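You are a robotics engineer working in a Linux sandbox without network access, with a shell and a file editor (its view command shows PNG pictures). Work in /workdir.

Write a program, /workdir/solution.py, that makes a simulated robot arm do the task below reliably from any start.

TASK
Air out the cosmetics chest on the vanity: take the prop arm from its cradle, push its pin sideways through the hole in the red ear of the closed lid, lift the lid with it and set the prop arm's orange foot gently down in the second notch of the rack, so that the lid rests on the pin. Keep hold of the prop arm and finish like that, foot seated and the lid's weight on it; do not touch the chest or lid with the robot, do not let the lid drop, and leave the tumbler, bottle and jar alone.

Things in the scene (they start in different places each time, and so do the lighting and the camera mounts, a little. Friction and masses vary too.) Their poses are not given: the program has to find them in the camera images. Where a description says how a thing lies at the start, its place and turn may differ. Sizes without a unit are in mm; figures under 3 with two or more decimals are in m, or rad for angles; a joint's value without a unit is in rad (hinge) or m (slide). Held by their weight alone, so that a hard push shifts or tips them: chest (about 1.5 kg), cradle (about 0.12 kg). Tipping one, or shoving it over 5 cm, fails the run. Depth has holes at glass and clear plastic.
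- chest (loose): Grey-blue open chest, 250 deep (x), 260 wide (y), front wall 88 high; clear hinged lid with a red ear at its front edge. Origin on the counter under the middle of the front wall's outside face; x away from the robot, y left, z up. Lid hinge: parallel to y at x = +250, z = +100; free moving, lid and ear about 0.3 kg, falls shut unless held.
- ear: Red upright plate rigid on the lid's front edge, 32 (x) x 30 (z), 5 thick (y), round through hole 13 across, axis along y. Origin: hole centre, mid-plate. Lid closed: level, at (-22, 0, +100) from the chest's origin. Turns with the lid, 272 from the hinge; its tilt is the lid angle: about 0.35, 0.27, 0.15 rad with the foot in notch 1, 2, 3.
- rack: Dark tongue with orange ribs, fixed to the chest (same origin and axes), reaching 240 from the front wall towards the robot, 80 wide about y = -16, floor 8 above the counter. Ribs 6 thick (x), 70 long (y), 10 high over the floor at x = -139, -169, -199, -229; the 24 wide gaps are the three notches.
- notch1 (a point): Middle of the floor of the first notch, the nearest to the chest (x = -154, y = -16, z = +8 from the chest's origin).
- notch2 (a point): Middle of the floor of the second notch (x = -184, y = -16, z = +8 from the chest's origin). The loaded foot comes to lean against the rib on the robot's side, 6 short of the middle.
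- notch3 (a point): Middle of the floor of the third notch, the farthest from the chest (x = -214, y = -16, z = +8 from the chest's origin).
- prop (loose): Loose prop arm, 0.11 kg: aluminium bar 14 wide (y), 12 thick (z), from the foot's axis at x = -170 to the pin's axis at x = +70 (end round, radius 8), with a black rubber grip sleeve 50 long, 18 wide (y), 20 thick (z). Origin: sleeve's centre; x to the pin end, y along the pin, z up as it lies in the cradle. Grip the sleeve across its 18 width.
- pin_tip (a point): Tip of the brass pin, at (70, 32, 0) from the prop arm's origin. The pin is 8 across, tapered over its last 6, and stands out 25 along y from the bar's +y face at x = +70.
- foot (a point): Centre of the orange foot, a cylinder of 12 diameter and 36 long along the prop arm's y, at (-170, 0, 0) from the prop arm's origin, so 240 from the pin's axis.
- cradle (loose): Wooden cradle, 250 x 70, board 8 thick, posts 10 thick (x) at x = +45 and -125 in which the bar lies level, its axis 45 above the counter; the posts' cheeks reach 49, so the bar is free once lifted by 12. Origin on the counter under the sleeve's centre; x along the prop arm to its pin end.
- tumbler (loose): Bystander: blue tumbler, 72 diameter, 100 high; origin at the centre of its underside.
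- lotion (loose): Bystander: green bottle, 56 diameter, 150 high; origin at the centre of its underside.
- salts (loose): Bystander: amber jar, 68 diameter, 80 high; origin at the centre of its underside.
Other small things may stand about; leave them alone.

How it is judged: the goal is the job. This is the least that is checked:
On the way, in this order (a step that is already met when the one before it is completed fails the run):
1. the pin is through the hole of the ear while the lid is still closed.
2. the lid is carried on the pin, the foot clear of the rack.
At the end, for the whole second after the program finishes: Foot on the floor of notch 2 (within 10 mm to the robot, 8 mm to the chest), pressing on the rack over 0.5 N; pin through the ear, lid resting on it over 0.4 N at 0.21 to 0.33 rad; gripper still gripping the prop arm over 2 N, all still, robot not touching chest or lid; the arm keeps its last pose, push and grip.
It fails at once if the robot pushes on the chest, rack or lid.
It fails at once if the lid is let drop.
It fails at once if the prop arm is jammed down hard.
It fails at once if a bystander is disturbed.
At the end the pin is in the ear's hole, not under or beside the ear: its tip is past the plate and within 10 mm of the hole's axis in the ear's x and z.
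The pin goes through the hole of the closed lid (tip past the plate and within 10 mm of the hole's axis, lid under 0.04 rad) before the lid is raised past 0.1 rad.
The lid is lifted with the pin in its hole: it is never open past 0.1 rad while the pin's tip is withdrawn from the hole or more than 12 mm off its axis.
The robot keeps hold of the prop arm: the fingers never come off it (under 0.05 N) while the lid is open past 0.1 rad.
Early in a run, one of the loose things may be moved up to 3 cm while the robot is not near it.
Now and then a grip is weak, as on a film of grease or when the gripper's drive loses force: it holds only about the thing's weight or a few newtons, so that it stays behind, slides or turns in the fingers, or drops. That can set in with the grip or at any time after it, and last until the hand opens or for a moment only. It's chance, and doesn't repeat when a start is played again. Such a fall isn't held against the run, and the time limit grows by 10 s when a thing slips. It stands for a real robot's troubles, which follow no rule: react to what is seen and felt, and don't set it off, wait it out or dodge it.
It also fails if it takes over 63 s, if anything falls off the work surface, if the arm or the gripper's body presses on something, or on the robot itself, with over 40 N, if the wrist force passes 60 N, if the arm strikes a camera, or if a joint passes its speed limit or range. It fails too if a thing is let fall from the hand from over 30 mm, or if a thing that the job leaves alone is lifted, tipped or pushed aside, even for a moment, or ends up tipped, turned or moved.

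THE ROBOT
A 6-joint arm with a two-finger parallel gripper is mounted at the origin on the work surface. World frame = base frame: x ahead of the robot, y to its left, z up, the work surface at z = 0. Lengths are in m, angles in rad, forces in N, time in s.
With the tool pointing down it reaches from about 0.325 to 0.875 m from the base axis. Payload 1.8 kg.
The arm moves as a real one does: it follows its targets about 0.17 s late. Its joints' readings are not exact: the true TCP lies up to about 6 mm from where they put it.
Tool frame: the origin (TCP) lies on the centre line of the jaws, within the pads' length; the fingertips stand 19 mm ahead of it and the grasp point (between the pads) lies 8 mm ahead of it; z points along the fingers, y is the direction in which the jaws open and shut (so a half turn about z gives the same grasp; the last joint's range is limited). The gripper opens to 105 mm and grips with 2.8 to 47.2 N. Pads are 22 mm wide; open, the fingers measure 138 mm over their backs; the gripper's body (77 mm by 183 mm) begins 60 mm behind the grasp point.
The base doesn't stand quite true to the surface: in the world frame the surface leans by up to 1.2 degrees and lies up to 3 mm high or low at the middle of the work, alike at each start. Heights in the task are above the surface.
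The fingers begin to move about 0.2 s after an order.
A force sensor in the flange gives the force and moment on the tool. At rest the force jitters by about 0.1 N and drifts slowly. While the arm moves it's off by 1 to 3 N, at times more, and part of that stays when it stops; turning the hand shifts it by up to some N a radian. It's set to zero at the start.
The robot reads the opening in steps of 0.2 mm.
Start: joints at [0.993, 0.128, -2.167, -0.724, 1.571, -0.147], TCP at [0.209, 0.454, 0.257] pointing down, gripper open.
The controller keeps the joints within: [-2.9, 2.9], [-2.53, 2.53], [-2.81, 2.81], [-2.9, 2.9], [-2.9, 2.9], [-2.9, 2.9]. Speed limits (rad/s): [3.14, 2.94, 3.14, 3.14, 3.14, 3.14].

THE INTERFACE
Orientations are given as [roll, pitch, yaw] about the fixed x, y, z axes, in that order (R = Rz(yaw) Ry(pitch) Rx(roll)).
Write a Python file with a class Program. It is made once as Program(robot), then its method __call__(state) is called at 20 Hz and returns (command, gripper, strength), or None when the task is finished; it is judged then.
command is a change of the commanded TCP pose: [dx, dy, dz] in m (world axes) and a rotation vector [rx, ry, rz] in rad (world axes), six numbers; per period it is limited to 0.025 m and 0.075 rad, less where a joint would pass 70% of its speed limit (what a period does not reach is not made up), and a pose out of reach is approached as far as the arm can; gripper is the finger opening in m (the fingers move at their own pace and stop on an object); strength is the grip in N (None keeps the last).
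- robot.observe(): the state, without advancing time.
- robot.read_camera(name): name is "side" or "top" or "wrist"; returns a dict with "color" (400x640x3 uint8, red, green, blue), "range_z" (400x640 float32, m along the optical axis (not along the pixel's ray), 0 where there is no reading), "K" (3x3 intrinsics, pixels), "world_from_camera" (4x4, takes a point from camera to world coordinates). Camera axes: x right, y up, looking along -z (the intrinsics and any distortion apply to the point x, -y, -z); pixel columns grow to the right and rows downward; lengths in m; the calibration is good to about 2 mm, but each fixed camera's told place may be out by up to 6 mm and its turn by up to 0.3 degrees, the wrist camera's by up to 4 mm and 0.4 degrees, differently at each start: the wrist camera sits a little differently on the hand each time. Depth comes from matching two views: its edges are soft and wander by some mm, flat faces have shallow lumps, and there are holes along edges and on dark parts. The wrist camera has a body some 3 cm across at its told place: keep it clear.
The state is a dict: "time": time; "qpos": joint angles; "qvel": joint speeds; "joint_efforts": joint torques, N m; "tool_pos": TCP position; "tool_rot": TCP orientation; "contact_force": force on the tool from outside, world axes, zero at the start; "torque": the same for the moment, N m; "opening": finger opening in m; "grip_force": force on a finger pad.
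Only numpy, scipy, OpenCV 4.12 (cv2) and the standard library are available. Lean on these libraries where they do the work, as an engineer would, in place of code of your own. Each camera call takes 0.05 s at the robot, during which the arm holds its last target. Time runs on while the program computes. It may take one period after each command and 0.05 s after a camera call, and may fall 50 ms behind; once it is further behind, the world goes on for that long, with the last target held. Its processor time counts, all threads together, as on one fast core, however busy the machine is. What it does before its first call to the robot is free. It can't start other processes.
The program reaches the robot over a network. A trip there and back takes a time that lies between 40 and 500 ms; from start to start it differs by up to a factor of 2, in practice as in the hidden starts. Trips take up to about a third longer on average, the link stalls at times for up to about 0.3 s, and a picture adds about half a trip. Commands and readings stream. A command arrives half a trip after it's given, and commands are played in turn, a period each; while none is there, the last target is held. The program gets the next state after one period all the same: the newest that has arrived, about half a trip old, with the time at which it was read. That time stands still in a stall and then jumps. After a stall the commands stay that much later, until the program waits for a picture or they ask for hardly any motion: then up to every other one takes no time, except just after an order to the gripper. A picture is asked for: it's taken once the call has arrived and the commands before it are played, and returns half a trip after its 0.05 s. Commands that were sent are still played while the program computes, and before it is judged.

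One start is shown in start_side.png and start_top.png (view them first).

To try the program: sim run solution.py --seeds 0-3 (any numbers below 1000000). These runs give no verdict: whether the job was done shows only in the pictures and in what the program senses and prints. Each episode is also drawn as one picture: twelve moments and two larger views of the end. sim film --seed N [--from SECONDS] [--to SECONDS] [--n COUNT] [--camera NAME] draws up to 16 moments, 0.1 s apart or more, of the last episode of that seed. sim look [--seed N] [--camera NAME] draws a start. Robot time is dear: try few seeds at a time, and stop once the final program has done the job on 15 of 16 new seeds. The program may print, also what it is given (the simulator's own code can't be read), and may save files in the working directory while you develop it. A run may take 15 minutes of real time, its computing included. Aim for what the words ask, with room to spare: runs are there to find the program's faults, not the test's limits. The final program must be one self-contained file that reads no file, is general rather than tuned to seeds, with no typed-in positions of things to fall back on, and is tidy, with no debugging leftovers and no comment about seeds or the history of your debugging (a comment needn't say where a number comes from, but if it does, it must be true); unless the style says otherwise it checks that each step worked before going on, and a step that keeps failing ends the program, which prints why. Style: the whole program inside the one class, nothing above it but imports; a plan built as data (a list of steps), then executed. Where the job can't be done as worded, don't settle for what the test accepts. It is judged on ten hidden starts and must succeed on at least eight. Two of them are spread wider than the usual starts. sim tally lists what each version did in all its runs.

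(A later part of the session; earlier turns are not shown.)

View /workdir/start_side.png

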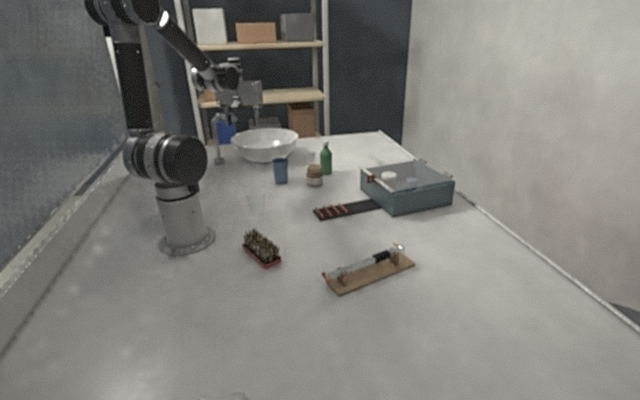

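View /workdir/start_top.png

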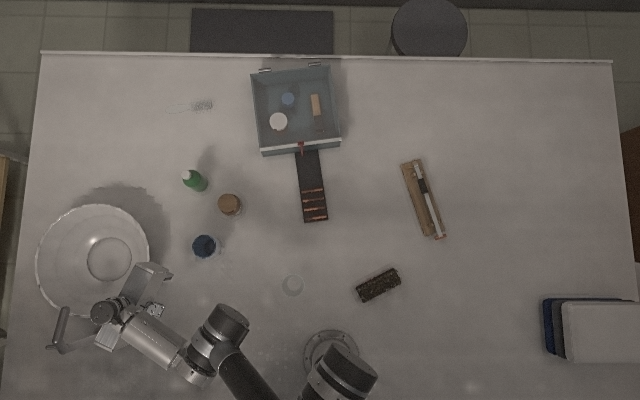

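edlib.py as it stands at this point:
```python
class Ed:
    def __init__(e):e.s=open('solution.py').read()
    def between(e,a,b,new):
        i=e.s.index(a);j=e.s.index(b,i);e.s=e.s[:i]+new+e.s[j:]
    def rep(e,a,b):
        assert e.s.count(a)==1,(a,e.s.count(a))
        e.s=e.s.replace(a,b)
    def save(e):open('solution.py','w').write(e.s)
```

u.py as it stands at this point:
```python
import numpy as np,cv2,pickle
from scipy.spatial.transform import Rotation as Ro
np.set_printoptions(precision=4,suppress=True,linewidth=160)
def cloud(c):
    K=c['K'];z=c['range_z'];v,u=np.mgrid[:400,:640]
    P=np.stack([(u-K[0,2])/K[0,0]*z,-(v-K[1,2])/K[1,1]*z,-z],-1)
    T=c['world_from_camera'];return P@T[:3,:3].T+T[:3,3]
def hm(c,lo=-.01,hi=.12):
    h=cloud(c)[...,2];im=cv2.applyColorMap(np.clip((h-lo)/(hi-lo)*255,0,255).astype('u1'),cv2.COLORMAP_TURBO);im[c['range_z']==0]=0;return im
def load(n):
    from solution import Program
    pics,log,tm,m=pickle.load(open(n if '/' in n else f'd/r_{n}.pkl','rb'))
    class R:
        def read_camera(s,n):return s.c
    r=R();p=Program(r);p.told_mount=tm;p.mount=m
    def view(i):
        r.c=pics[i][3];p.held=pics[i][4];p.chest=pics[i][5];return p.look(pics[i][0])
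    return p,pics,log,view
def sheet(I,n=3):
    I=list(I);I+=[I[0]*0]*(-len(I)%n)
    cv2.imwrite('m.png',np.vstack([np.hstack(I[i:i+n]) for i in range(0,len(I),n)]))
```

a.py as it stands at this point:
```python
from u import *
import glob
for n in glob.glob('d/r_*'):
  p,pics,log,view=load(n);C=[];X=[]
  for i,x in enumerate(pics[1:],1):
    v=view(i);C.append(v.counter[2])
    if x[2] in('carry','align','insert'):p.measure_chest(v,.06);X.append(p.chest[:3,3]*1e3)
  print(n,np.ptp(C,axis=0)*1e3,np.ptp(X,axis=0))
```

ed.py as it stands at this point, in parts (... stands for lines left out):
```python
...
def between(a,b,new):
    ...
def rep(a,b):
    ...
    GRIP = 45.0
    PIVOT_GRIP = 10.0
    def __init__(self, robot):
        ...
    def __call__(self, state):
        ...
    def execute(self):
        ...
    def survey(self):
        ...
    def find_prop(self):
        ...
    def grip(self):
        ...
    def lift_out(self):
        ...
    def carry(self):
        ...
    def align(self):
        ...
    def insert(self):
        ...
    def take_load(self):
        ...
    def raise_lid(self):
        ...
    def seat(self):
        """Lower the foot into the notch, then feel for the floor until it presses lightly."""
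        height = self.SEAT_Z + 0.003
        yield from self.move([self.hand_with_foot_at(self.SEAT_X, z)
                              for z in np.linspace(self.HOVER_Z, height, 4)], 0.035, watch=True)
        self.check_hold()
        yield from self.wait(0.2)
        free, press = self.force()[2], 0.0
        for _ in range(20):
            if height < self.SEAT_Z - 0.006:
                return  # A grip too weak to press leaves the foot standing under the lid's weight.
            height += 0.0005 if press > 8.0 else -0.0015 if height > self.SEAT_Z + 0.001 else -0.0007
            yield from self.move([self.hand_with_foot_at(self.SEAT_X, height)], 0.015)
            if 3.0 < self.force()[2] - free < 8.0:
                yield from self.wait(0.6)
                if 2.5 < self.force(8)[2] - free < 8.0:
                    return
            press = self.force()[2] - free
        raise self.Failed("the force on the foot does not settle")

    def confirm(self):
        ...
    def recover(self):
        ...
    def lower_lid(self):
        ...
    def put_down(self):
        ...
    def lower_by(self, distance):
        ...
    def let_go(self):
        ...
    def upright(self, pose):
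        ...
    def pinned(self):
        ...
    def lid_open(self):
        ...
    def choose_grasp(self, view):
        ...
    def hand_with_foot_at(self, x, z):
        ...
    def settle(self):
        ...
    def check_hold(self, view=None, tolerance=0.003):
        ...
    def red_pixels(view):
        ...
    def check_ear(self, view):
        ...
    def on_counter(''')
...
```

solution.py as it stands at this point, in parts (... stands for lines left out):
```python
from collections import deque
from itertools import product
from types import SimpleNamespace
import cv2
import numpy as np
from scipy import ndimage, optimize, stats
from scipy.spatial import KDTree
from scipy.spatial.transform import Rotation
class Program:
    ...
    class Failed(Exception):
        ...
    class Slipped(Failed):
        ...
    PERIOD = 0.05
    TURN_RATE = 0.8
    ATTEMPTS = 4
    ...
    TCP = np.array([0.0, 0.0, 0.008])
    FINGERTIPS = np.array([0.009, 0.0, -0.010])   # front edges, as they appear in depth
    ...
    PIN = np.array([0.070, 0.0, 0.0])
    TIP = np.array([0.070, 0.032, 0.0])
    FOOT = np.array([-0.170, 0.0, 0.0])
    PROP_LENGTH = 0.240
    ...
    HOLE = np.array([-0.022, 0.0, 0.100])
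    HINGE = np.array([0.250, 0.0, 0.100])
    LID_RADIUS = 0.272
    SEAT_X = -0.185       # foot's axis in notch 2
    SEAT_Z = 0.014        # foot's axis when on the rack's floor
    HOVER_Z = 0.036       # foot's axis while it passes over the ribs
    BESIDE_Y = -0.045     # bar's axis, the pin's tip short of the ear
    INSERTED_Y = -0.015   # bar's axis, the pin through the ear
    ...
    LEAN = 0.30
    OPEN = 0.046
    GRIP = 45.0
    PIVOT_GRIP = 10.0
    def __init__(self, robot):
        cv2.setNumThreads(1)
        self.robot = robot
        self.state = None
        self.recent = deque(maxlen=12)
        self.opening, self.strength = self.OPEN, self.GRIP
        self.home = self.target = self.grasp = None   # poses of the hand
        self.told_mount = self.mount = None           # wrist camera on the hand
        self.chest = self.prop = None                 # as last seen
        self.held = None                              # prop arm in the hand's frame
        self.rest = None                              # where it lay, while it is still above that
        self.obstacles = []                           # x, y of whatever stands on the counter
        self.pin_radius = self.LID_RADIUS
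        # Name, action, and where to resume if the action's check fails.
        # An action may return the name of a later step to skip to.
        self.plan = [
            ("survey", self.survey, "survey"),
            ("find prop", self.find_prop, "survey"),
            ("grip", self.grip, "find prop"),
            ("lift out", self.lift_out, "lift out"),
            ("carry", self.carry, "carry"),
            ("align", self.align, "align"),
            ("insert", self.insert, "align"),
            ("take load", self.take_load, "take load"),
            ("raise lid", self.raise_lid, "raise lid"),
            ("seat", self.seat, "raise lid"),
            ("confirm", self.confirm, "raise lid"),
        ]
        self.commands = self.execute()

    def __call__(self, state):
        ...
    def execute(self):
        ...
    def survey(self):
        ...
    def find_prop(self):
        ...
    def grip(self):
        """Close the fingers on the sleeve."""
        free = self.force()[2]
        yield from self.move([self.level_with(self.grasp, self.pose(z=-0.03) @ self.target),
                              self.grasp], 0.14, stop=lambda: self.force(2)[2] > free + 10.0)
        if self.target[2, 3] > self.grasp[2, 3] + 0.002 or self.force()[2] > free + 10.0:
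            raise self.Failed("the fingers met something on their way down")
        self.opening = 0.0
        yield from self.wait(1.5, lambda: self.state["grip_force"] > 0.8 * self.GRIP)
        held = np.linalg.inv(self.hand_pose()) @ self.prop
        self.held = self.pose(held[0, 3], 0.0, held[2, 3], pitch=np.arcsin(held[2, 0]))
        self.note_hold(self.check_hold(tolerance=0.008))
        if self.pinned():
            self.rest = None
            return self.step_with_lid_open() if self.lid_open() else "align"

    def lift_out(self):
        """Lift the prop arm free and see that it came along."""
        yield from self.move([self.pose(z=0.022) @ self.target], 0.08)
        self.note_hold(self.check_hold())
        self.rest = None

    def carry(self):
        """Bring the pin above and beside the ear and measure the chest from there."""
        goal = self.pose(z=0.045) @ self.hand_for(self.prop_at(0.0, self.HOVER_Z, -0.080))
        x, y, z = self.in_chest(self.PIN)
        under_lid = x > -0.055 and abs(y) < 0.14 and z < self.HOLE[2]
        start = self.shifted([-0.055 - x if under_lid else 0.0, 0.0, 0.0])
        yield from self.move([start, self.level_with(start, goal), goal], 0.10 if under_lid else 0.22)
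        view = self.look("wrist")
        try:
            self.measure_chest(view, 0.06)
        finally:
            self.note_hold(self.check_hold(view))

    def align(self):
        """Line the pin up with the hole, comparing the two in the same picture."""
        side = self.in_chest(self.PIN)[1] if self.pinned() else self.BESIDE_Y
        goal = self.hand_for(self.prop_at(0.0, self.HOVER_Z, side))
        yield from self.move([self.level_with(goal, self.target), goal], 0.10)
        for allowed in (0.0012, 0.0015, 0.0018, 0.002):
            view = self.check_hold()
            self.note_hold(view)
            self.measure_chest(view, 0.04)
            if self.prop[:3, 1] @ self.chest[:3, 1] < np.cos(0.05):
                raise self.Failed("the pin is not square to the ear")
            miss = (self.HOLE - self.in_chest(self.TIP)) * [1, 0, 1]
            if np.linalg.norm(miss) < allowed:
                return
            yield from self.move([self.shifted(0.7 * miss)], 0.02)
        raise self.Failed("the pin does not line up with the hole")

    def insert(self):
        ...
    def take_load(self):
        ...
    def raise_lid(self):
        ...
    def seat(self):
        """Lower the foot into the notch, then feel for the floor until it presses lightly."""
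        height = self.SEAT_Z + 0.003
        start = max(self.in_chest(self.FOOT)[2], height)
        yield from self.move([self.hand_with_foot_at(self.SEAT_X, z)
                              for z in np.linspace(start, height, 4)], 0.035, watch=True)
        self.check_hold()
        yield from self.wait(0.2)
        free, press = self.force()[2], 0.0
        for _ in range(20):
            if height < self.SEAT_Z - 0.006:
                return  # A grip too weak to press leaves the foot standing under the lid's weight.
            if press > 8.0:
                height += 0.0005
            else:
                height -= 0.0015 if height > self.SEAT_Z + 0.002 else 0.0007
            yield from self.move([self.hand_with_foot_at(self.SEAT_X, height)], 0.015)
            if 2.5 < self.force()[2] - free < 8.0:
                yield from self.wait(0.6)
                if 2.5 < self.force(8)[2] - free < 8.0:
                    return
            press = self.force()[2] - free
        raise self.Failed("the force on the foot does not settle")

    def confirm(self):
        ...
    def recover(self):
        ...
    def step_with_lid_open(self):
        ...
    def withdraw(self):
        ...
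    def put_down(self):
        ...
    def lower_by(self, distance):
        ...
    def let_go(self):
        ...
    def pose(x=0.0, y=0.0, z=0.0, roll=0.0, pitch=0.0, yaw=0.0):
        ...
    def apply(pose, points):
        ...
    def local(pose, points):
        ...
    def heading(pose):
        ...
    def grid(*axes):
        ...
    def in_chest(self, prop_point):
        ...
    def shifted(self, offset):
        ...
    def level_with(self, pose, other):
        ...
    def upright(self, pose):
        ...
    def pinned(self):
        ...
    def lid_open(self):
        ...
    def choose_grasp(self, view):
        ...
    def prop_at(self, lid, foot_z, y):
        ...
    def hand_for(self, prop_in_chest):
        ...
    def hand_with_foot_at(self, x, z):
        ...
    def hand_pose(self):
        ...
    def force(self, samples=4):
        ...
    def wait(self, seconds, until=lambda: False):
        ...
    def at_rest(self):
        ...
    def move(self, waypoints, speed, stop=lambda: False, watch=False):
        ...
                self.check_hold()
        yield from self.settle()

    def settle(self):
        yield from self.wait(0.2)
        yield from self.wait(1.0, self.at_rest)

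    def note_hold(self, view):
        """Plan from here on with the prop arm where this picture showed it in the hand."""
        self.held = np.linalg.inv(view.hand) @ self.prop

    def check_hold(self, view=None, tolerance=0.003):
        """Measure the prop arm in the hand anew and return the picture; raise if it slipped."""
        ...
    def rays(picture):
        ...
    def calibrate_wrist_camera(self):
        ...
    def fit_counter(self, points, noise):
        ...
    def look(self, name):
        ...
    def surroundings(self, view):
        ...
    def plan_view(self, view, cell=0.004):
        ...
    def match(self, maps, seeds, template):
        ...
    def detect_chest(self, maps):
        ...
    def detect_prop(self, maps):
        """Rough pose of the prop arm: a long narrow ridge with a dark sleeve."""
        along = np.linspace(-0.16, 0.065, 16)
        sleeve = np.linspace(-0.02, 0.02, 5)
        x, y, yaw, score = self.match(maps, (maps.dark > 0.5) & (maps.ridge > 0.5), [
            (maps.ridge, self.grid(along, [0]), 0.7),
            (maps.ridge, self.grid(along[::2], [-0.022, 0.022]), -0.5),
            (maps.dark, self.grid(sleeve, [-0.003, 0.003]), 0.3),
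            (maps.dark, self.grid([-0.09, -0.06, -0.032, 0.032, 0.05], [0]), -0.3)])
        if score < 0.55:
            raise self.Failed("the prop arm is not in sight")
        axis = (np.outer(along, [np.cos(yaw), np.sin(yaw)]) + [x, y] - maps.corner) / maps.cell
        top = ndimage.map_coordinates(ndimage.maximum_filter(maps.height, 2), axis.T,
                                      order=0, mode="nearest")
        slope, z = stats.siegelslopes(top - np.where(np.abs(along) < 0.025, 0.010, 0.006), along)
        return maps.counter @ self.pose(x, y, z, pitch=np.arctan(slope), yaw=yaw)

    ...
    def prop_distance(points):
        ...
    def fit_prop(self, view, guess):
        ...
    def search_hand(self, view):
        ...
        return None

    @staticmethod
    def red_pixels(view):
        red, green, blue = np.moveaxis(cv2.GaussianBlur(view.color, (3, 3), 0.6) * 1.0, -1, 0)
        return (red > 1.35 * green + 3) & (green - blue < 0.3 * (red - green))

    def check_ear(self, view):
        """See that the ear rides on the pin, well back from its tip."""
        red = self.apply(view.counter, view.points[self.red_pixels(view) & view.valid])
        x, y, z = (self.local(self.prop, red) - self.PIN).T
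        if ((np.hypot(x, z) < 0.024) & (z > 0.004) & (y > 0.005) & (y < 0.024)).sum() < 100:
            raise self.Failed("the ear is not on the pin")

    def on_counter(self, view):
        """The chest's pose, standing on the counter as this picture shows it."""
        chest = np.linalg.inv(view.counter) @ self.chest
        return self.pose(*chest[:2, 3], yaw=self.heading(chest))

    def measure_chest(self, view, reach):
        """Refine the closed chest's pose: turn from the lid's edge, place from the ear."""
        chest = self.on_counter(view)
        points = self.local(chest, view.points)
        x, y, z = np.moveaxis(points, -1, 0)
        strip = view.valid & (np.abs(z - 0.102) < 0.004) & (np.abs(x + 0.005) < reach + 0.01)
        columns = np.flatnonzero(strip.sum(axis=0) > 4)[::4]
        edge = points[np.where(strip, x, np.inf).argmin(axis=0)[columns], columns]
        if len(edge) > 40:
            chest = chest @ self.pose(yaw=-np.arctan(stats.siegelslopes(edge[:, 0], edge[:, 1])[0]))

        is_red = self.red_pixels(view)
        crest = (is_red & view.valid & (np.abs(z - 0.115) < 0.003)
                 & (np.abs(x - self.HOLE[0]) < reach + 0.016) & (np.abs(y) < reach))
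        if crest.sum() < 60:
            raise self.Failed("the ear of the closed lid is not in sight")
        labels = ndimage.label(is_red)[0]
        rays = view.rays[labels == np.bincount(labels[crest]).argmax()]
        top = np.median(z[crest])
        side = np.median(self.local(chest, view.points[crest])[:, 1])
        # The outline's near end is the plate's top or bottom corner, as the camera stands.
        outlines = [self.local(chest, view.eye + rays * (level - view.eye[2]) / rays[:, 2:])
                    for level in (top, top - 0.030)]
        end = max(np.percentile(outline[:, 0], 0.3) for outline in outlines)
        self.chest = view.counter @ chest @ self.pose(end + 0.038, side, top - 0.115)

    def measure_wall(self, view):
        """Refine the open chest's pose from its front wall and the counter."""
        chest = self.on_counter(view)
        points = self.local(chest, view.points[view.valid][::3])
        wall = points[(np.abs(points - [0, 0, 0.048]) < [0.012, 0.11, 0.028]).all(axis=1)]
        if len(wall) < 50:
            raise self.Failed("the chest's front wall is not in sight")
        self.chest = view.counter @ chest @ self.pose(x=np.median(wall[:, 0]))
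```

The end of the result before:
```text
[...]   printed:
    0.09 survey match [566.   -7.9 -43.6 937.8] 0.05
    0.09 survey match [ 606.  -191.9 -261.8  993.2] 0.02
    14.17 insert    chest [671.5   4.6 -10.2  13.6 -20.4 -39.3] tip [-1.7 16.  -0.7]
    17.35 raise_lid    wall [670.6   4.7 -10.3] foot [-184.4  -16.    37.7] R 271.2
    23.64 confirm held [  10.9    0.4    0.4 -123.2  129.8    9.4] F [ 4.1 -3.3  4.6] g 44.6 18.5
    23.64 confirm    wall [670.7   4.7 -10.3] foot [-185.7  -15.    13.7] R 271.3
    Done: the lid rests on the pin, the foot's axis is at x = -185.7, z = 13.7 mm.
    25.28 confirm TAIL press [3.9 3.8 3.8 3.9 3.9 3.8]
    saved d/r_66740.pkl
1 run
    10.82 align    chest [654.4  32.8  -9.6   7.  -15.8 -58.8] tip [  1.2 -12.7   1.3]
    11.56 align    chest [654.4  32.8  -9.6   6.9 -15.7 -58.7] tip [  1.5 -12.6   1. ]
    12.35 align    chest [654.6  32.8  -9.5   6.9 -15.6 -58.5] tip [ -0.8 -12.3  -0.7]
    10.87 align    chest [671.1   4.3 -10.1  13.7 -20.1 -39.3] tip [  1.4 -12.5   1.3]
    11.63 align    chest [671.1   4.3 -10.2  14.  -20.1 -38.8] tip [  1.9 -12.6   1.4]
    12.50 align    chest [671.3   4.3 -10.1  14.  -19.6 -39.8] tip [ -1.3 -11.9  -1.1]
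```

```bash
cd /workdir; rm d/r_*; python3 - <<'E'
from edlib import *
e=Ed()
e.rep('''        self.check_hold()
        yield from self.wait(0.2)''','''        self.note_hold(self.check_hold())
        yield from self.wait(0.2)''')
e.rep("if 2.5 < self.force()[2] - free < 8.0","if 3.0 < self.force()[2] - free < 8.0")
e.rep("if 2.5 < self.force(8)[2] - free < 8.0:","if 2.5 < self.force(8)[2] - free < 8.0 and self.foot_pushed_up():")
e.rep("    def note_hold(",'''    def foot_pushed_up(self):
        """Whether the prop arm has given a little in the pads, as it does when its foot bears."""
        view = self.check_hold(tolerance=0.012)
        return (np.linalg.inv(view.hand @ self.held) @ self.prop)[2, 0] < -0.003

    def note_hold(''')
e.save()
E
sim run solution.py --seeds 100-107 | tee f1.txt | grep -v 'printed:'
```

```text
seed 100: ran (25.45 s, 0.21 s of it while the program computed)
  peaks (forces smoothed over 0.04 s; joint_speed as a share of its limit): {'wrist_N': 3.72, 'joint_speed': 0.33}
    Done: the lid rests on the pin, the foot's axis is at x = -185.0, z = 13.5 mm.
seed 101: ran (24.95 s, 0.17 s of it while the program computed)
  peaks (forces smoothed over 0.04 s; joint_speed as a share of its limit): {'wrist_N': 4.56, 'joint_speed': 0.32}
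    Done: the lid rests on the pin, the foot's axis is at x = -185.4, z = 13.3 mm.
seed 102: ran (24.52 s, 0.17 s of it while the program computed)
  peaks (forces smoothed over 0.04 s; joint_speed as a share of its limit): {'wrist_N': 6.28, 'joint_speed': 0.33}
    Done: the lid rests on the pin, the foot's axis is at x = -185.7, z = 13.8 mm.
seed 103: ran (37.72 s, 0.33 s of it while the program computed)
  peaks (forces smoothed over 0.04 s; joint_speed as a share of its limit): {'wrist_N': 4.59, 'joint_speed': 0.33}
    carry: the prop arm moved in the fingers
    Done: the lid rests on the pin, the foot's axis is at x = -185.6, z = 14.2 mm.
seed 104: ran (24.42 s, 0.2 s of it while the program computed)
  peaks (forces smoothed over 0.04 s; joint_speed as a share of its limit): {'wrist_N': 5.02, 'joint_speed': 0.3}
    Done: the lid rests on the pin, the foot's axis is at x = -185.7, z = 13.6 mm.
seed 105: ran (26.46 s, 0.18 s of it while the program computed)
  peaks (forces smoothed over 0.04 s; joint_speed as a share of its limit): {'wrist_N': 5.29, 'joint_speed': 0.33}
    Done: the lid rests on the pin, the foot's axis is at x = -185.4, z = 13.2 mm.
seed 106: ran (28.55 s, 0.22 s of it while the program computed)
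  peaks (forces smoothed over 0.04 s; joint_speed as a share of its limit): {'wrist_N': 4.53, 'joint_speed': 0.32}
    align: the pin does not line up with the hole
    align: the pin does not line up with the hole
    align: the pin does not line up with the hole
    align: the pin does not line up with the hole
    Stopped: 'align' keeps failing: the pin does not line up with the hole
seed 107: ran (25.47 s, 0.21 s of it while the program computed)
  peaks (forces smoothed over 0.04 s; joint_speed as a share of its limit): {'wrist_N': 4.68, 'joint_speed': 0.36}
    Done: the lid rests on the pin, the foot's axis is at x = -185.0, z = 13.5 mm.
seed 100 drawn, picture: /workdir/pics/film_41_100.png
seed 101 drawn, picture: /workdir/pics/film_41_101.png
seed 102 drawn, picture: /workdir/pics/film_41_102.png
seed 103 drawn, picture: /workdir/pics/film_41_103.png
seed 104 drawn, picture: /workdir/pics/film_41_104.png
seed 105 drawn, picture: /workdir/pics/film_41_105.png
seed 106 drawn, picture: /workdir/pics/film_41_106.png
seed 107 drawn, picture: /workdir/pics/film_41_107.png
8 run
```

```bash
cd /workdir; cat solution.py harness.py > dev.py; sim run dev.py --seeds 106 | tee o4.txt | head -42; python3 -c "
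from u import *
import glob
p,pics,log,view=load(glob.glob('d/r_*')[0])
np.set_printoptions(precision=2)
for st,t,cur in log[::2]:
    if 10.5<st['time']<15.5:
        p.state=st;h=p.hand_pose();print('%.2f'%st['time'],cur,t[:3,3]*1e3,(h-t)[:3,3]*1e3,Ro.from_matrix(h[:3,:3]@t[:3,:3].T).as_rotvec()*1e3,st['qpos'][1:4]*1e3)
I=[]
for i in (5,6,7):
  v=view(i);a=v.color.copy();I.append(a[...,::-1].copy());a[p.red_pixels(v)]=(0,255,0);I.append(a[...,::-1])
sheet(I,2)"
```

View /workdir/m.png

View /workdir/pics/film_41_106.png

```text
seed 106: ran (32.06 s, 0.17 s of it while the program computed)
  peaks (forces smoothed over 0.04 s; joint_speed as a share of its limit): {'wrist_N': 13.92, 'joint_speed': 0.32}
  printed:
    0.10 survey cal [-0.8  0.4 -0.8]
    0.10 survey match [570.  -12.    0.  932.4] 0.05
    0.10 survey match [ 574. -384.    0.  893.] 0.02
    4.32 find_prop match [ 563.6 -364.    43.6 1000. ] 0.01
    4.32 find_prop held [  27.7   17.9 -120.2   -3.3  133.7   55.4] F [ 3.2 -1.7 -0.2] g 0.0 46.0
    6.59 grip held [ -2.   -0.    4.5  -4.6 296.3   2.7] F [ 3.4 -1.5  0.5] g 45.0 17.5
    7.52 lift_out held [ -2.   -0.4   4.5  -2.3 297.9   2.5] F [ 3.3 -1.3 -1.8] g 45.0 17.5
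    10.05 carry    chest [672.1   3.9  -9.   16.7 -17.2 -11.3] tip [ -15.6 -333.   -32.4]
    10.05 carry held [ -1.5  -0.4   3.4  -5.7 353.9  -0.9] F [ 3.4 -2.  -0.7] g 45.0 17.7
    11.88 align held [ -1.5  -0.3   3.5  -4.4 352.9  -2.4] F [ 3.2 -1.7 -1. ] g 45.0 17.7
    11.88 align    chest [679.7   3.6  -9.3  16.4 -17.3 -10.6] tip [ -7.  -12.5   1.4]
    12.82 align held [ -1.5  -0.4   3.4  -4.9 355.4  -0.5] F [ 3.1 -1.8 -0.8] g 45.0 17.7
    12.82 align    chest [683.7   3.6  -9.4  16.3 -17.4 -12.9] tip [ -6.8 -11.9   0.2]
    13.67 align held [ -1.5  -0.4   3.4  -7.9 356.8  -0.2] F [ 0.  -1.5 -0.5] g 45.0 17.7
    13.67 align    chest [688.8   2.8  -9.4  16.6 -17.   -0.9] tip [ -7.1 -11.8   0. ]
    14.49 align held [ -1.5  -0.3   3.4  -7.5 357.   -3.8] F [ 0.1 -1.9 -0.6] g 45.0 17.7
    14.49 align    chest [693.4   2.4  -9.5  16.5 -17.2   5.2] tip [ -6.6 -10.8   0.1]
    align: the pin does not line up with the hole
    16.12 align held [ -1.5  -0.4   3.4  -5.7 357.2  -1.4] F [ 0.5 -1.4 -0.9] g 45.0 17.7
    16.12 align    chest [699.5   2.   -9.7  16.7 -17.7  17.7] tip [-6.1 -9.   0.9]
    16.96 align held [ -1.5  -0.4   3.4  -6.1 356.4  -1.1] F [-0.2 -1.6 -0.7] g 45.0 17.7
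    16.96 align    chest [704.    1.2  -9.7  17.  -17.5  25.8] tip [ -6.7 -11.    0.3]
    17.79 align held [ -1.5  -0.3   3.4  -6.7 356.8  -2.9] F [ 0.2 -1.6 -0.6] g 45.0 17.7
    17.79 align    chest [708.8   0.5  -9.8  17.2 -17.   37.6] tip [ -6.8 -11.1   0.2]
    18.62 align held [ -1.5  -0.4   3.4  -3.9 355.1  -4.8] F [ 0.3 -2.4 -1. ] g 45.0 17.7
    18.62 align    chest [713.2   0.9  -9.9  17.2 -16.7  43.6] tip [-6.5 -9.8 -0.1]
    align: the pin does not line up with the hole
    20.58 align held [ -1.5  -0.3   3.4  -4.8 353.7  -2.2] F [ 2.1 -1.3 -1.2] g 45.0 17.7
    20.58 align    chest [720.1   1.5 -10.   17.3 -16.6  53.2] tip [ -6.5 -12.2   1. ]
    21.44 align held [ -1.5  -0.4   3.4  -3.5 356.5  -0.9] F [ 0.3 -1.8 -0.7] g 45.0 17.7
    21.44 align    chest [724.9   0.8 -10.1  17.4 -16.1  61.4] tip [ -7.4 -12.2   0.3]
    22.57 align held [ -1.5  -0.3   3.4  -2.3 355.5  -5.4] F [-0.1 -2.5 -1.3] g 45.0 17.7
    22.57 align    chest [729.3   0.  -10.2  17.8 -16.1  73.5] tip [ -6.4 -10.1   0. ]
    23.41 align held [ -1.5  -0.4   3.5  -4.5 355.7  -3.8] F [-0.3 -2.1 -0.6] g 45.0 17.7
    23.41 align    chest [733.7   0.5 -10.3  17.9 -16.4  79.8] tip [-6.4 -9.8  0.1]
    align: the pin does not line up with the hole
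    25.33 align held [ -1.6  -0.5   3.4  -3.7 352.9  -1.8] F [ 2.9 -1.7 -0.7] g 45.0 17.7
    25.33 align    chest [740.6   1.  -10.5  17.9 -16.4  90.4] tip [ -6.6 -12.1   1.1]
    26.17 align held [ -1.6  -0.4   3.4  -4.3 355.7  -2.1] F [-0.3 -1.6 -0.6] g 45.0 17.7
10.53 align [578.78 -50.71 113.76] [-14.42 -19.55   0.81] [ -5.99 -38.06   1.99] [  568.56 -2057.58 -1007.34]
10.63 align [582.7  -44.24 111.32] [-13.5  -19.33   2.93] [ -5.45 -36.85   2.38] [  573.02 -2034.    -975.54]
10.73 align [584.54 -41.19 104.89] [-10.07 -14.37   9.32] [ -4.35 -29.07   2.3 ] [  577.84 -2008.3   -941.49]
10.83 align [584.69 -40.95  95.17] [-5.39 -7.2  18.34] [ -3.07 -17.95   2.06] [  584.41 -1984.92  -913.14]
10.93 align [584.69 -40.95  85.17] [-1.54 -2.11 24.95] [ -1.61 -10.96   1.82] [  596.79 -1968.9   -902.4 ]
11.03 align [584.69 -40.95  76.05] [-2.02  0.33 24.75] [0.68 2.4  1.29] [  616.21 -1963.93  -903.31]
11.13 align [584.69 -40.95  70.8 ] [-1.16  0.55 20.3 ] [0.69 3.49 0.37] [  640.09 -1963.84  -926.02]
11.23 align [584.69 -40.95  69.55] [ 0.16  0.3  12.53] [ 0.2  1.2 -0.1] [  663.66 -1963.87  -951.97]
11.33 align [584.69 -40.95  69.55] [0.93 0.15 5.46] [-0.06 -0.06 -0.21] [  681.89 -1963.87  -971.5 ]
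11.43 align [584.69 -40.95  69.55] [1.47 0.03 2.15] [-0.4  -1.66 -0.27] [  690.9  -1963.87  -982.13]
11.53 align [584.69 -40.95  69.55] [ 2.18 -0.11  2.15] [-0.99 -4.62 -0.28] [  692.29 -1963.8   -986.47]
11.63 align [584.69 -40.95  69.55] [ 2.47 -0.16  2.4 ] [-1.25 -6.04 -0.27] [  692.3  -1963.91  -988.04]
11.73 align [584.69 -40.95  69.55] [1.39 0.05 1.69] [-0.88 -4.11 -0.29] [  692.3  -1966.23  -988.4 ]
11.83 align [584.69 -40.95  69.55] [0.84 0.16 1.33] [-0.66 -3.03 -0.27] [  692.28 -1967.34  -988.39]
12.07 align [585.27 -40.95  69.42] [-0.17  0.27  1.16] [-0.34 -2.2  -0.29] [  692.31 -1968.19  -988.39]
12.16 align [586.64 -40.96  69.11] [-1.54  0.42  1.45] [ 0.23 -2.25 -0.32] [  692.3  -1968.26  -988.39]
12.27 align [588.4  -40.97  68.72] [-3.31  0.43  1.85] [ 0.24 -2.27 -0.35] [  692.27 -1968.28  -988.4 ]
12.37 align [589.39 -40.98  68.5 ] [-4.3   0.45  1.96] [ 0.26 -2.14 -0.31] [  692.51 -1968.22  -988.44]
12.47 align [589.6  -40.98  68.46] [-4.97  0.84  0.71] [ 0.63  0.13 -0.55] [  694.68 -1968.28  -988.37]
12.57 align [589.6  -40.98  68.46] [-4.13  1.44 -0.25] [0.68 0.51 0.41] [  697.99 -1965.35  -988.38]
12.67 align [589.6  -40.98  68.46] [-1.2   1.1   0.55] [-0.22 -3.75  0.57] [  700.51 -1958.5   -988.4 ]
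12.77 align [589.6  -40.98  68.46] [0.08 0.87 0.93] [-0.44 -4.86  0.46] [  701.42 -1954.87  -986.81]
13.02 align [590.2  -40.99  68.43] [-0.53  0.88  0.77] [ 0.06 -2.3   0.48] [  701.48 -1952.82  -982.21]
13.12 align [591.59 -41.01  68.35] [-1.9   0.9   0.84] [ 0.1  -1.98  0.51] [  701.46 -1952.46  -981.51]
13.22 align [593.3  -41.03  68.26] [-3.35  0.85  1.03] [ 0.14 -1.64  0.47] [  701.51 -1951.28  -980.05]
13.32 align [594.21 -41.04  68.22] [-3.18  0.64  1.09] [ 0.04 -1.78 -0.19] [  702.93 -1947.61  -977.94]
13.42 align [594.36 -41.04  68.21] [-1.74  0.34  0.91] [-0.01 -2.   -0.51] [  705.5  -1942.22  -975.36]
13.52 align [594.36 -41.04  68.21] [-0.46  0.08  0.83] [-0.09 -2.24 -0.82] [  707.42 -1937.89  -973.19]
13.62 align [594.36 -41.04  68.21] [ 0.08 -0.04  0.8 ] [-0.11 -2.16 -0.99] [  708.19 -1935.96  -971.96]
13.84 align [594.96 -41.04  68.2 ] [-0.38 -0.06  0.84] [-0.06 -2.   -1.01] [  708.28 -1935.31  -971.24]
13.94 align [596.36 -41.04  68.17] [-1.74  0.32  0.88] [-0.11 -1.96 -0.39] [  708.26 -1935.23  -971.12]
14.04 align [598.14 -41.04  68.13] [-3.16  0.8   1.08] [-0.1  -2.    0.54] [  708.31 -1934.1   -970.07]
14.14 align [599.13 -41.04  68.11] [-3.07  0.83  1.15] [-0.15 -2.21  0.5 ] [  709.62 -1930.53  -968.03]
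14.24 align [599.32 -41.04  68.11] [-1.69  0.7   0.99] [-0.27 -2.34  0.25] [  712.12 -1925.13  -965.27]
14.34 align [599.32 -41.04  68.11] [-0.43  0.61  0.86] [-0.26 -2.36  0.2 ] [  714.08 -1920.75  -962.88]
14.44 align [599.32 -41.04  68.11] [0.08 0.56 0.77] [-0.23 -2.08  0.1 ] [  714.95 -1918.73  -961.43]
14.68 align [599.92 -41.04  68.09] [-0.34  0.52  0.86] [-0.26 -1.98  0.07] [  715.01 -1918.01  -960.69]
14.78 align [601.32 -41.03  68.06] [-1.72  0.49  0.89] [-0.21 -1.94 -0.01] [  715.02 -1917.91  -960.56]
14.88 align [602.97 -41.02  68.02] [-3.02  0.42  1.13] [-0.29 -2.07 -0.12] [  715.04 -1916.75  -959.56]
14.97 align [603.82 -41.02  67.99] [-2.89  0.25  1.12] [-0.27 -2.05 -0.36] [  716.44 -1913.28  -957.47]
15.07 align [603.94 -41.02  67.99] [-1.53 -0.06  0.94] [-0.35 -2.22 -0.79] [  718.88 -1908.15  -954.96]
15.18 align [603.94 -41.02  67.99] [-0.39  0.03  0.85] [-0.46 -2.24 -0.77] [  720.63 -1904.19  -952.79]
15.28 align [603.94 -41.02  67.99] [0.09 0.53 0.75] [-0.42 -1.95  0.11] [  721.41 -1902.4   -951.48]
15.38 align [605.03 -42.19  68.4 ] [-0.89  1.82  0.39] [-1.1  -3.06 -7.67] [  721.45 -1901.96  -951.02]
15.47 align [606.13 -43.36  68.8 ] [-1.96  2.98 -0.03] [ -1.8   -3.96 -15.58] [  721.48 -1901.66  -950.45]
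```

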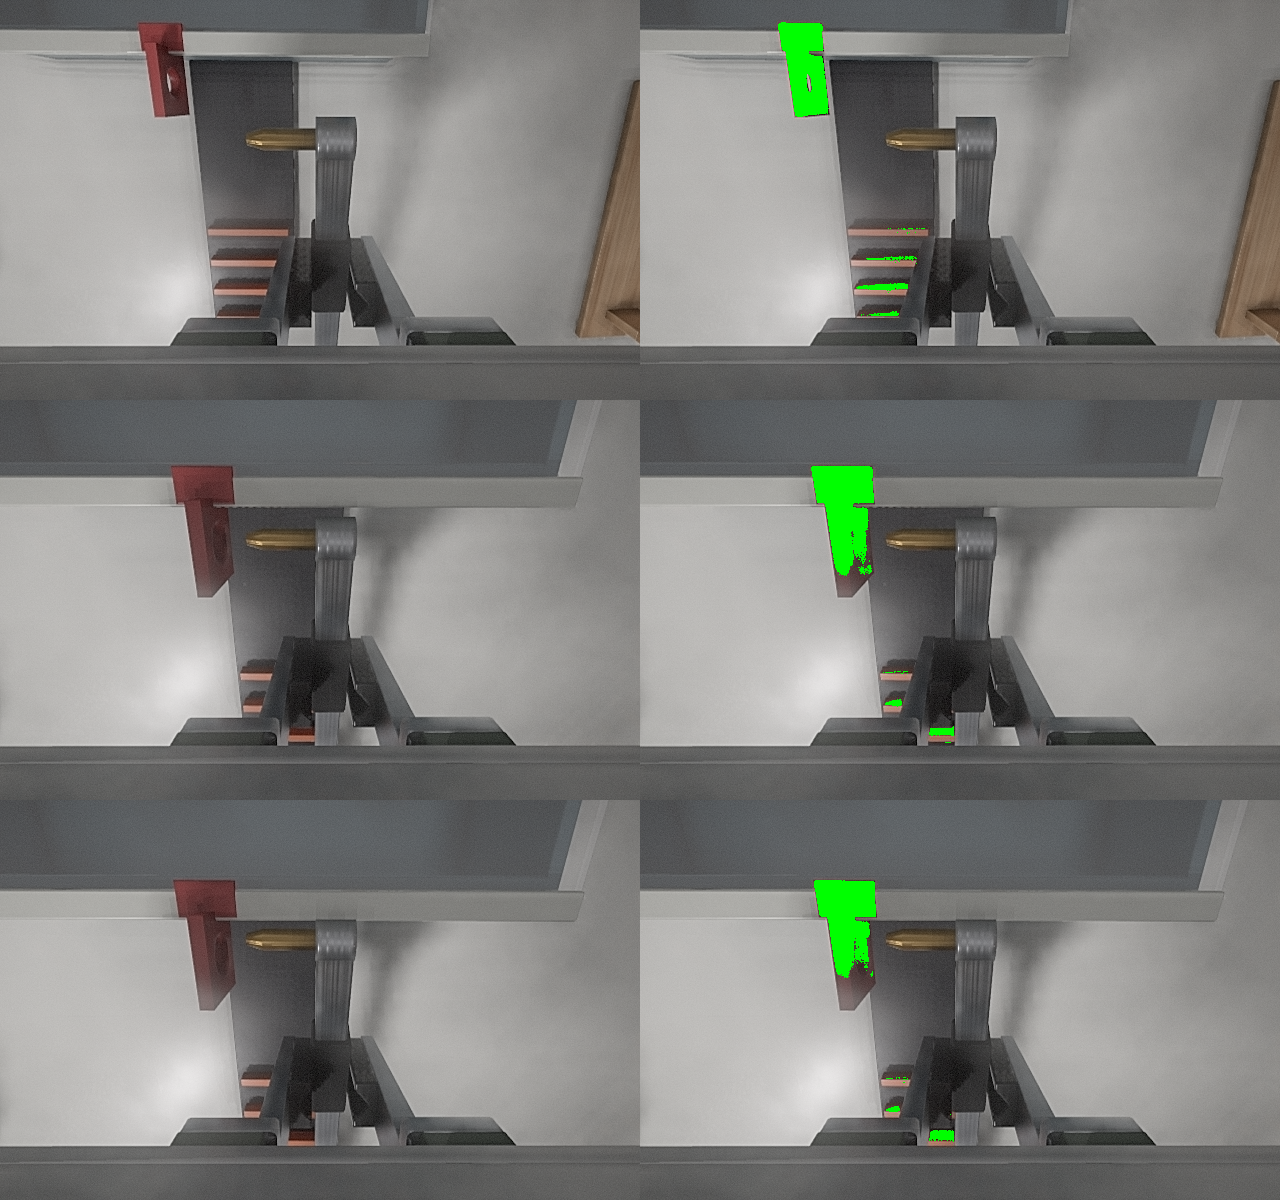

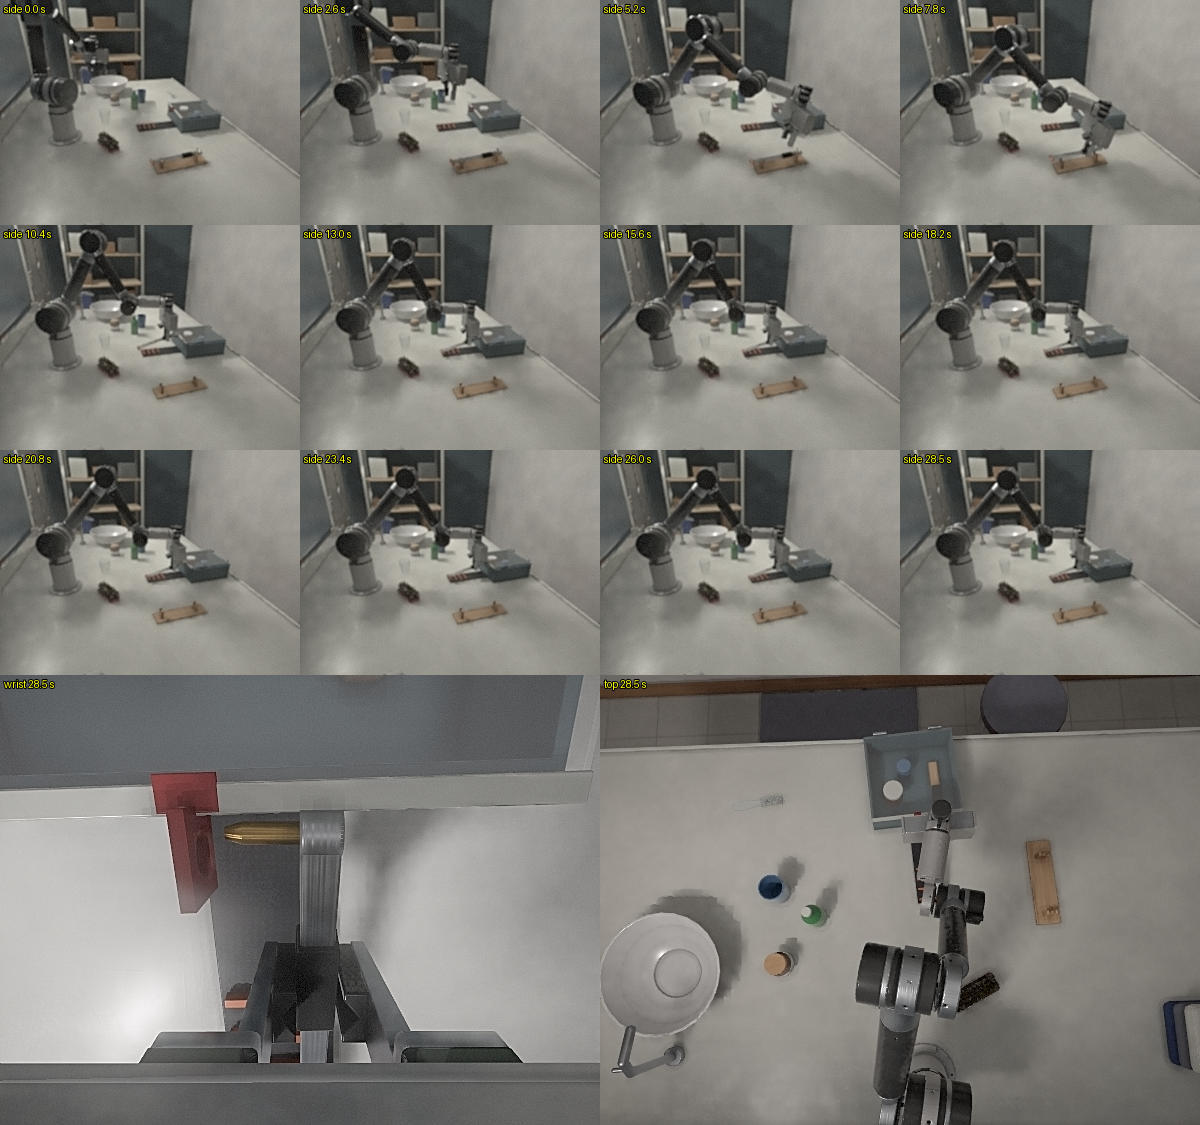

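```bash
cd /workdir; python3 - <<'E'
from edlib import *
e=Ed()
e.between("        red, green, blue =","    def check_ear",'''        """Red parts, pale with glare or not, once the light's tint is taken out."""
        tint = np.median(view.color[::8, ::8], axis=(0, 1)) + 1.0
        color = cv2.GaussianBlur(view.color, (3, 3), 0.6) * (tint.mean() / tint)
        red, green, blue = np.moveaxis(color, -1, 0)
        return (red > green + 14) & (green - blue < 0.35 * (red - green))

''')
e.between("    def measure_chest","    def measure_wall",'''    def measure_chest(self, view, reach):
        """Refine the closed chest's pose, within `reach`, from the lid's edge and the ear."""
        chest = self.on_counter(view)
        x, y, z = np.moveaxis(self.local(chest, view.points), -1, 0)
        strip = view.valid & (np.abs(z - 0.102) < 0.004) & (np.abs(x + 0.005) < reach + 0.01)
        columns = np.flatnonzero(strip.sum(axis=0) > 4)[::4]
        edge = np.where(strip, x, np.inf).argmin(axis=0)[columns], columns
        if len(columns) < 40:
            raise self.Failed("the closed lid's edge is not in sight")
        chest = chest @ self.pose(yaw=-np.arctan(stats.siegelslopes(x[edge], y[edge])[0]))

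        high, red = view.valid & (np.abs(z - 0.115) < 0.003), self.red_pixels(view)
        ear = high & red & (np.abs(x - self.HOLE[0]) < reach + 0.016) & (np.abs(y) < reach)
        if ear.sum() < 40:
            raise self.Failed("the closed lid's ear is not in sight")
        high, red = (labels == np.bincount(labels[ear]).argmax()
                     for labels, _ in (ndimage.label(high), ndimage.label(red)))
        crest = self.local(chest, view.points[high])
        _, side, top = np.median(crest, axis=0)
        # The red outline's near end is the plate's top or bottom corner, as the camera stands.
        rays = view.rays[red]
        outlines = [self.local(chest, view.eye + rays * (level - view.eye[2]) / rays[:, 2:])
                    for level in (top, top - 0.030)]
        # Three readings of x, so that glare or a hole in the depth is outvoted.
        readings = [max(np.percentile(outline[:, 0], 0.5) for outline in outlines) + 0.038,
                    np.percentile(crest[:, 0], 0.5) + 0.038,
                    np.median(self.local(chest, view.points[edge])[:, 0]) - self.LID_EDGE_X]
        self.chest = view.counter @ chest @ self.pose(np.median(readings), side, top - 0.115)

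''')
e.rep("    SEAT_X =","    LID_EDGE_X = -0.008\n    SEAT_X =")
e.rep('("align", self.align, "align")','("align", self.align, "carry")')
e.rep('''        goal = self.pose(z=0.045)''','''        if self.pinned():
            return
        goal = self.pose(z=0.045)''')
e.rep('''        for allowed in (''','''        origin = self.chest[:3, 3]
        for allowed in (''')
e.rep('''            if self.prop[:3, 1] @''','''            if np.linalg.norm(self.chest[:3, 3] - origin) > 0.005:
                raise self.Failed("the chest is not where it was seen from above")
            if self.prop[:3, 1] @''')
e.rep("(maps.dark > 0.5) & (maps.ridge > 0.5)","(maps.dark > 0.1) & (maps.ridge > 0.5)")
e.save()
E
cat > mk.sh <<'E'
sed 's/^\(        \)self.chest = view.counter @ chest @ self.pose(np.median(readings.*/&; self.rd=(np.array(readings)-np.median(readings))*1e3/' solution.py > dev.py; sed "s/,'tip',/,'rd',s.rd,'tip',/" harness.py >> dev.py
E
sh mk.sh; cat > a.py <<'E'
from u import *
import glob,dev,solution
solution.Program=dev.Base
for n in glob.glob('d/r_*'):
  p,pics,log,view=load(n);I=[]
  for i,x in enumerate(pics[:11]):
    if x[2] in('carry','align','insert'):
        v=view(i);p.chest=pics[6][5];p.measure_chest(v,.06);print(x[2],p.chest[:3,3]*1e3,p.rd)
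        a=v.color.copy();a[p.red_pixels(v)]=(0,255,0);I.append(a[...,::-1])
sheet(I[:3])
E
python3 a.py; sim run dev.py --seeds 106-108 > o5.txt; grep -E 'seed.*ran|chest|wall|: |TAIL' o5.txt | grep -v drawn
```

View /workdir/m.png

```text
carry [671.6   4.   -9. ] [ 0.   0.  -1.3]
align [671.6   3.8  -9.1] [ 1.7  0.  -1.1]
align [671.6   3.7  -9.2] [ 5.8  0.  -1.2]
align [675.7   2.8  -9.2] [ 6.8  0.  -1. ]
align [680.4   2.4  -9.3] [ 6.7  0.  -1. ]
align [687.6   1.8  -9.5] [ 5.8  0.  -1.1]
seed 106: ran (27.28 s, 0.22 s of it while the program computed)
  peaks (forces smoothed over 0.04 s; joint_speed as a share of its limit): {'wrist_N': 4.2, 'joint_speed': 0.32}
    10.03 carry    chest [671.6   4.   -9.   16.7 -17.3 -11.7] rd [ 0.   0.  -1.2] tip [ -15.  -333.2  -32.4]
    11.91 align    chest [671.6   3.8  -9.2  16.2 -17.8 -11.1] rd [ 0.7  0.  -1.3] tip [  0.5 -12.9   1.5]
    12.68 align    chest [671.7   3.8  -9.2  16.3 -17.1 -11.1] rd [ 0.6  0.  -1.2] tip [ -0.2 -12.5  -0.1]
    14.43 insert    chest [671.3   4.2  -9.2  16.2 -18.3 -10.9] rd [ 0.   0.1 -1. ] tip [-0.3 16.5 -1.5]
    17.66 raise_lid    wall [671.    4.2  -9.8] foot [-185.5  -14.4   37. ] R 272.1
    24.29 confirm    wall [671.1   4.2  -9.9] foot [-186.   -14.7   13.8] R 271.5
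    Done: the lid rests on the pin, the foot's axis is at x = -186.0, z = 13.8 mm.
    25.93 confirm TAIL press [4.9 4.9 5.  4.9 4.8 4.9]
seed 107: ran (26.64 s, 0.22 s of it while the program computed)
  peaks (forces smoothed over 0.04 s; joint_speed as a share of its limit): {'wrist_N': 3.14, 'joint_speed': 0.36}
    10.22 carry    chest [636.1 -59.7  -9.2  18.7 -12.4  95.1] rd [ 0.  0. -1.] tip [ -92.  -336.9  -32. ]
    11.63 align    chest [635.4 -59.8  -9.3  18.4 -12.7  93.1] rd [ 0.2  0.  -0.9] tip [  1.  -12.2   1.3]
    12.35 align    chest [635.6 -59.9  -9.2  18.5 -12.4  90.6] rd [ 0.   0.2 -0.9] tip [  0.1 -11.9  -0.1]
    14.01 insert    chest [635.2 -59.5  -9.3  18.3 -12.5  93.1] rd [ 0.   0.8 -0.3] tip [ 0.6 16.3  0.1]
    17.31 raise_lid    wall [635.8 -59.4  -9.6] foot [-186.2  -15.1   37. ] R 272.6
    23.68 confirm    wall [635.8 -59.4  -9.6] foot [-184.9  -14.9   13.4] R 271.3
    Done: the lid rests on the pin, the foot's axis is at x = -184.9, z = 13.4 mm.
    25.30 confirm TAIL press [4.8 4.8 4.8 4.9 4.7 4.7]
seed 108: ran (26.27 s, 0.23 s of it while the program computed)
  peaks (forces smoothed over 0.04 s; joint_speed as a share of its limit): {'wrist_N': 3.76, 'joint_speed': 0.37}
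    10.08 carry    chest [661.2  29.9  -9.6  11.6 -17.4 -52.5] rd [ 0.  0. -1.] tip [-106.9 -384.9  -33.6]
    11.68 align    chest [660.8  29.8  -9.4  11.5 -17.4 -53.4] rd [ 0.  0. -1.] tip [  0.8 -12.2   1.2]
    12.40 align    chest [660.8  29.8  -9.4  11.5 -17.6 -53. ] rd [ 0.  0. -1.] tip [  0.1 -12.3  -0.1]
    14.10 insert    chest [660.6  30.2  -9.4  11.2 -17.7 -52.8] rd [ 0.   0.2 -0.9] tip [ 0.3 16.7 -0.4]
    17.49 raise_lid    wall [661.1  30.2 -10.1] foot [-186.9  -14.5   37.4] R 272.8
    23.32 confirm    wall [661.2  30.2 -10.1] foot [-185.4  -15.1   14.1] R 271.6
    Done: the lid rests on the pin, the foot's axis is at x = -185.4, z = 14.1 mm.
    24.93 confirm TAIL press [4.7 4.7 4.7 4.9 5.  4.9]
```

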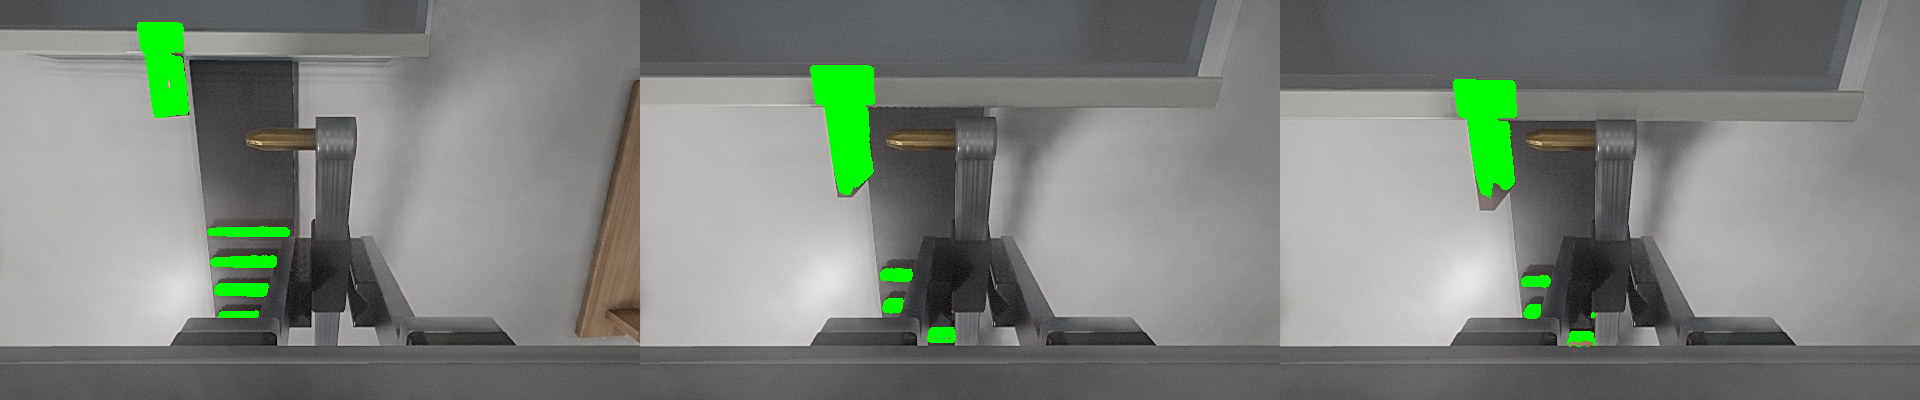

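```bash
cd /workdir; python3 - <<'E'
from edlib import *
e=Ed()
e.rep("LID_EDGE_X = -0.008","LID_EDGE_X = -0.009")
e.between("        strip = view.valid","        # The red outline",'''        high, red = view.valid & (np.abs(z - 0.115) < 0.003), self.red_pixels(view)
        ear = high & red & (np.abs(x - self.HOLE[0]) < reach + 0.016) & (np.abs(y) < reach)
        if ear.sum() < 40:
            raise self.Failed("the closed lid's ear is not in sight")
        high, red = (labels == np.bincount(labels[ear]).argmax()
                     for labels, _ in (ndimage.label(high), ndimage.label(red)))

        strip = view.valid & (np.abs(z - 0.102) < 0.004) & (np.abs(x + 0.005) < reach + 0.01)
        columns = np.flatnonzero(strip.sum(axis=0) > 4)[::4]
        if len(columns) < 40:
            self.chest = view.counter @ chest @ self.pose(x[high].min() + 0.038, np.median(y[high]))
            raise self.Failed("the lid's edge is out of the picture")
        edge = np.where(strip, x, np.inf).argmin(axis=0)[columns], columns
        chest = chest @ self.pose(yaw=-np.arctan(stats.siegelslopes(x[edge], y[edge])[0]))

        crest = self.local(chest, view.points[high])
        _, side, top = np.median(crest, axis=0)
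''')
e.rep("goal = self.pose(z=0.045) @ self.hand_for(self.prop_at(0.0, self.HOVER_Z, -0.080))","goal = self.hand_for(self.pose(x=0.005, z=0.045) @ self.prop_at(0.0, self.HOVER_Z, -0.080))")
e.save()
E
cat > a.py <<'E'
from u import *
import glob
p,pics,log,view=load(glob.glob('d/r_*')[0])
i=[i for i,x in enumerate(pics) if x[2]=='carry'][0]
v=view(i);p.measure_chest(v,.06);print(p.chest[:3,3])
v=view(i);v.valid[:75]=False
try:p.measure_chest(v,.06)
except p.Failed as f:print(f,p.chest[:3,3])
E
python3 a.py; rm d/r_*; md5sum solution.py; sim run solution.py --seeds 200-207 | tee f2.txt | grep -v 'printed:'
```

```text
[ 0.6716  0.004  -0.009 ]
the lid's edge is out of the picture [ 0.6716  0.0043 -0.0088]
4b4b41c9c05854c993d379cca7d82bab  solution.py
seed 200: ran (24.29 s, 0.27 s of it while the program computed)
  peaks (forces smoothed over 0.04 s; joint_speed as a share of its limit): {'wrist_N': 3.34, 'joint_speed': 0.33}
    Done: the lid rests on the pin, the foot's axis is at x = -185.1, z = 13.8 mm.
seed 201: ran (24.56 s, 0.28 s of it while the program computed)
  peaks (forces smoothed over 0.04 s; joint_speed as a share of its limit): {'wrist_N': 3.73, 'joint_speed': 0.32}
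    Done: the lid rests on the pin, the foot's axis is at x = -185.8, z = 13.9 mm.
seed 202: ran (24.51 s, 0.23 s of it while the program computed)
  peaks (forces smoothed over 0.04 s; joint_speed as a share of its limit): {'wrist_N': 3.4, 'joint_speed': 0.33}
    Done: the lid rests on the pin, the foot's axis is at x = -184.8, z = 13.2 mm.
seed 203: ran (25.14 s, 0.28 s of it while the program computed)
  peaks (forces smoothed over 0.04 s; joint_speed as a share of its limit): {'wrist_N': 3.37, 'joint_speed': 0.3}
    Done: the lid rests on the pin, the foot's axis is at x = -185.8, z = 13.4 mm.
seed 204: ran (23.94 s, 0.2 s of it while the program computed)
  peaks (forces smoothed over 0.04 s; joint_speed as a share of its limit): {'wrist_N': 4.84, 'joint_speed': 0.31}
    Done: the lid rests on the pin, the foot's axis is at x = -185.1, z = 14.5 mm.
seed 205: ran (25.32 s, 0.23 s of it while the program computed)
  peaks (forces smoothed over 0.04 s; joint_speed as a share of its limit): {'wrist_N': 7.17, 'joint_speed': 0.3}
    Done: the lid rests on the pin, the foot's axis is at x = -185.2, z = 13.3 mm.
seed 206: ran (24.46 s, 0.22 s of it while the program computed)
  peaks (forces smoothed over 0.04 s; joint_speed as a share of its limit): {'wrist_N': 3.09, 'joint_speed': 0.31}
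    Done: the lid rests on the pin, the foot's axis is at x = -185.2, z = 13.6 mm.
seed 207: ran (32.42 s, 0.42 s of it while the program computed)
  peaks (forces smoothed over 0.04 s; joint_speed as a share of its limit): {'wrist_N': 4.81, 'joint_speed': 0.29}
    lift out: the prop arm moved in the fingers
    Done: the lid rests on the pin, the foot's axis is at x = -185.1, z = 13.5 mm.
seed 200 drawn, picture: /workdir/pics/film_53_200.png
seed 201 drawn, picture: /workdir/pics/film_53_201.png
seed 202 drawn, picture: /workdir/pics/film_53_202.png
seed 203 drawn, picture: /workdir/pics/film_53_203.png
seed 204 drawn, picture: /workdir/pics/film_53_204.png
seed 205 drawn, picture: /workdir/pics/film_53_205.png
seed 206 drawn, picture: /workdir/pics/film_53_206.png
seed 207 drawn, picture: /workdir/pics/film_53_207.png
8 run
```

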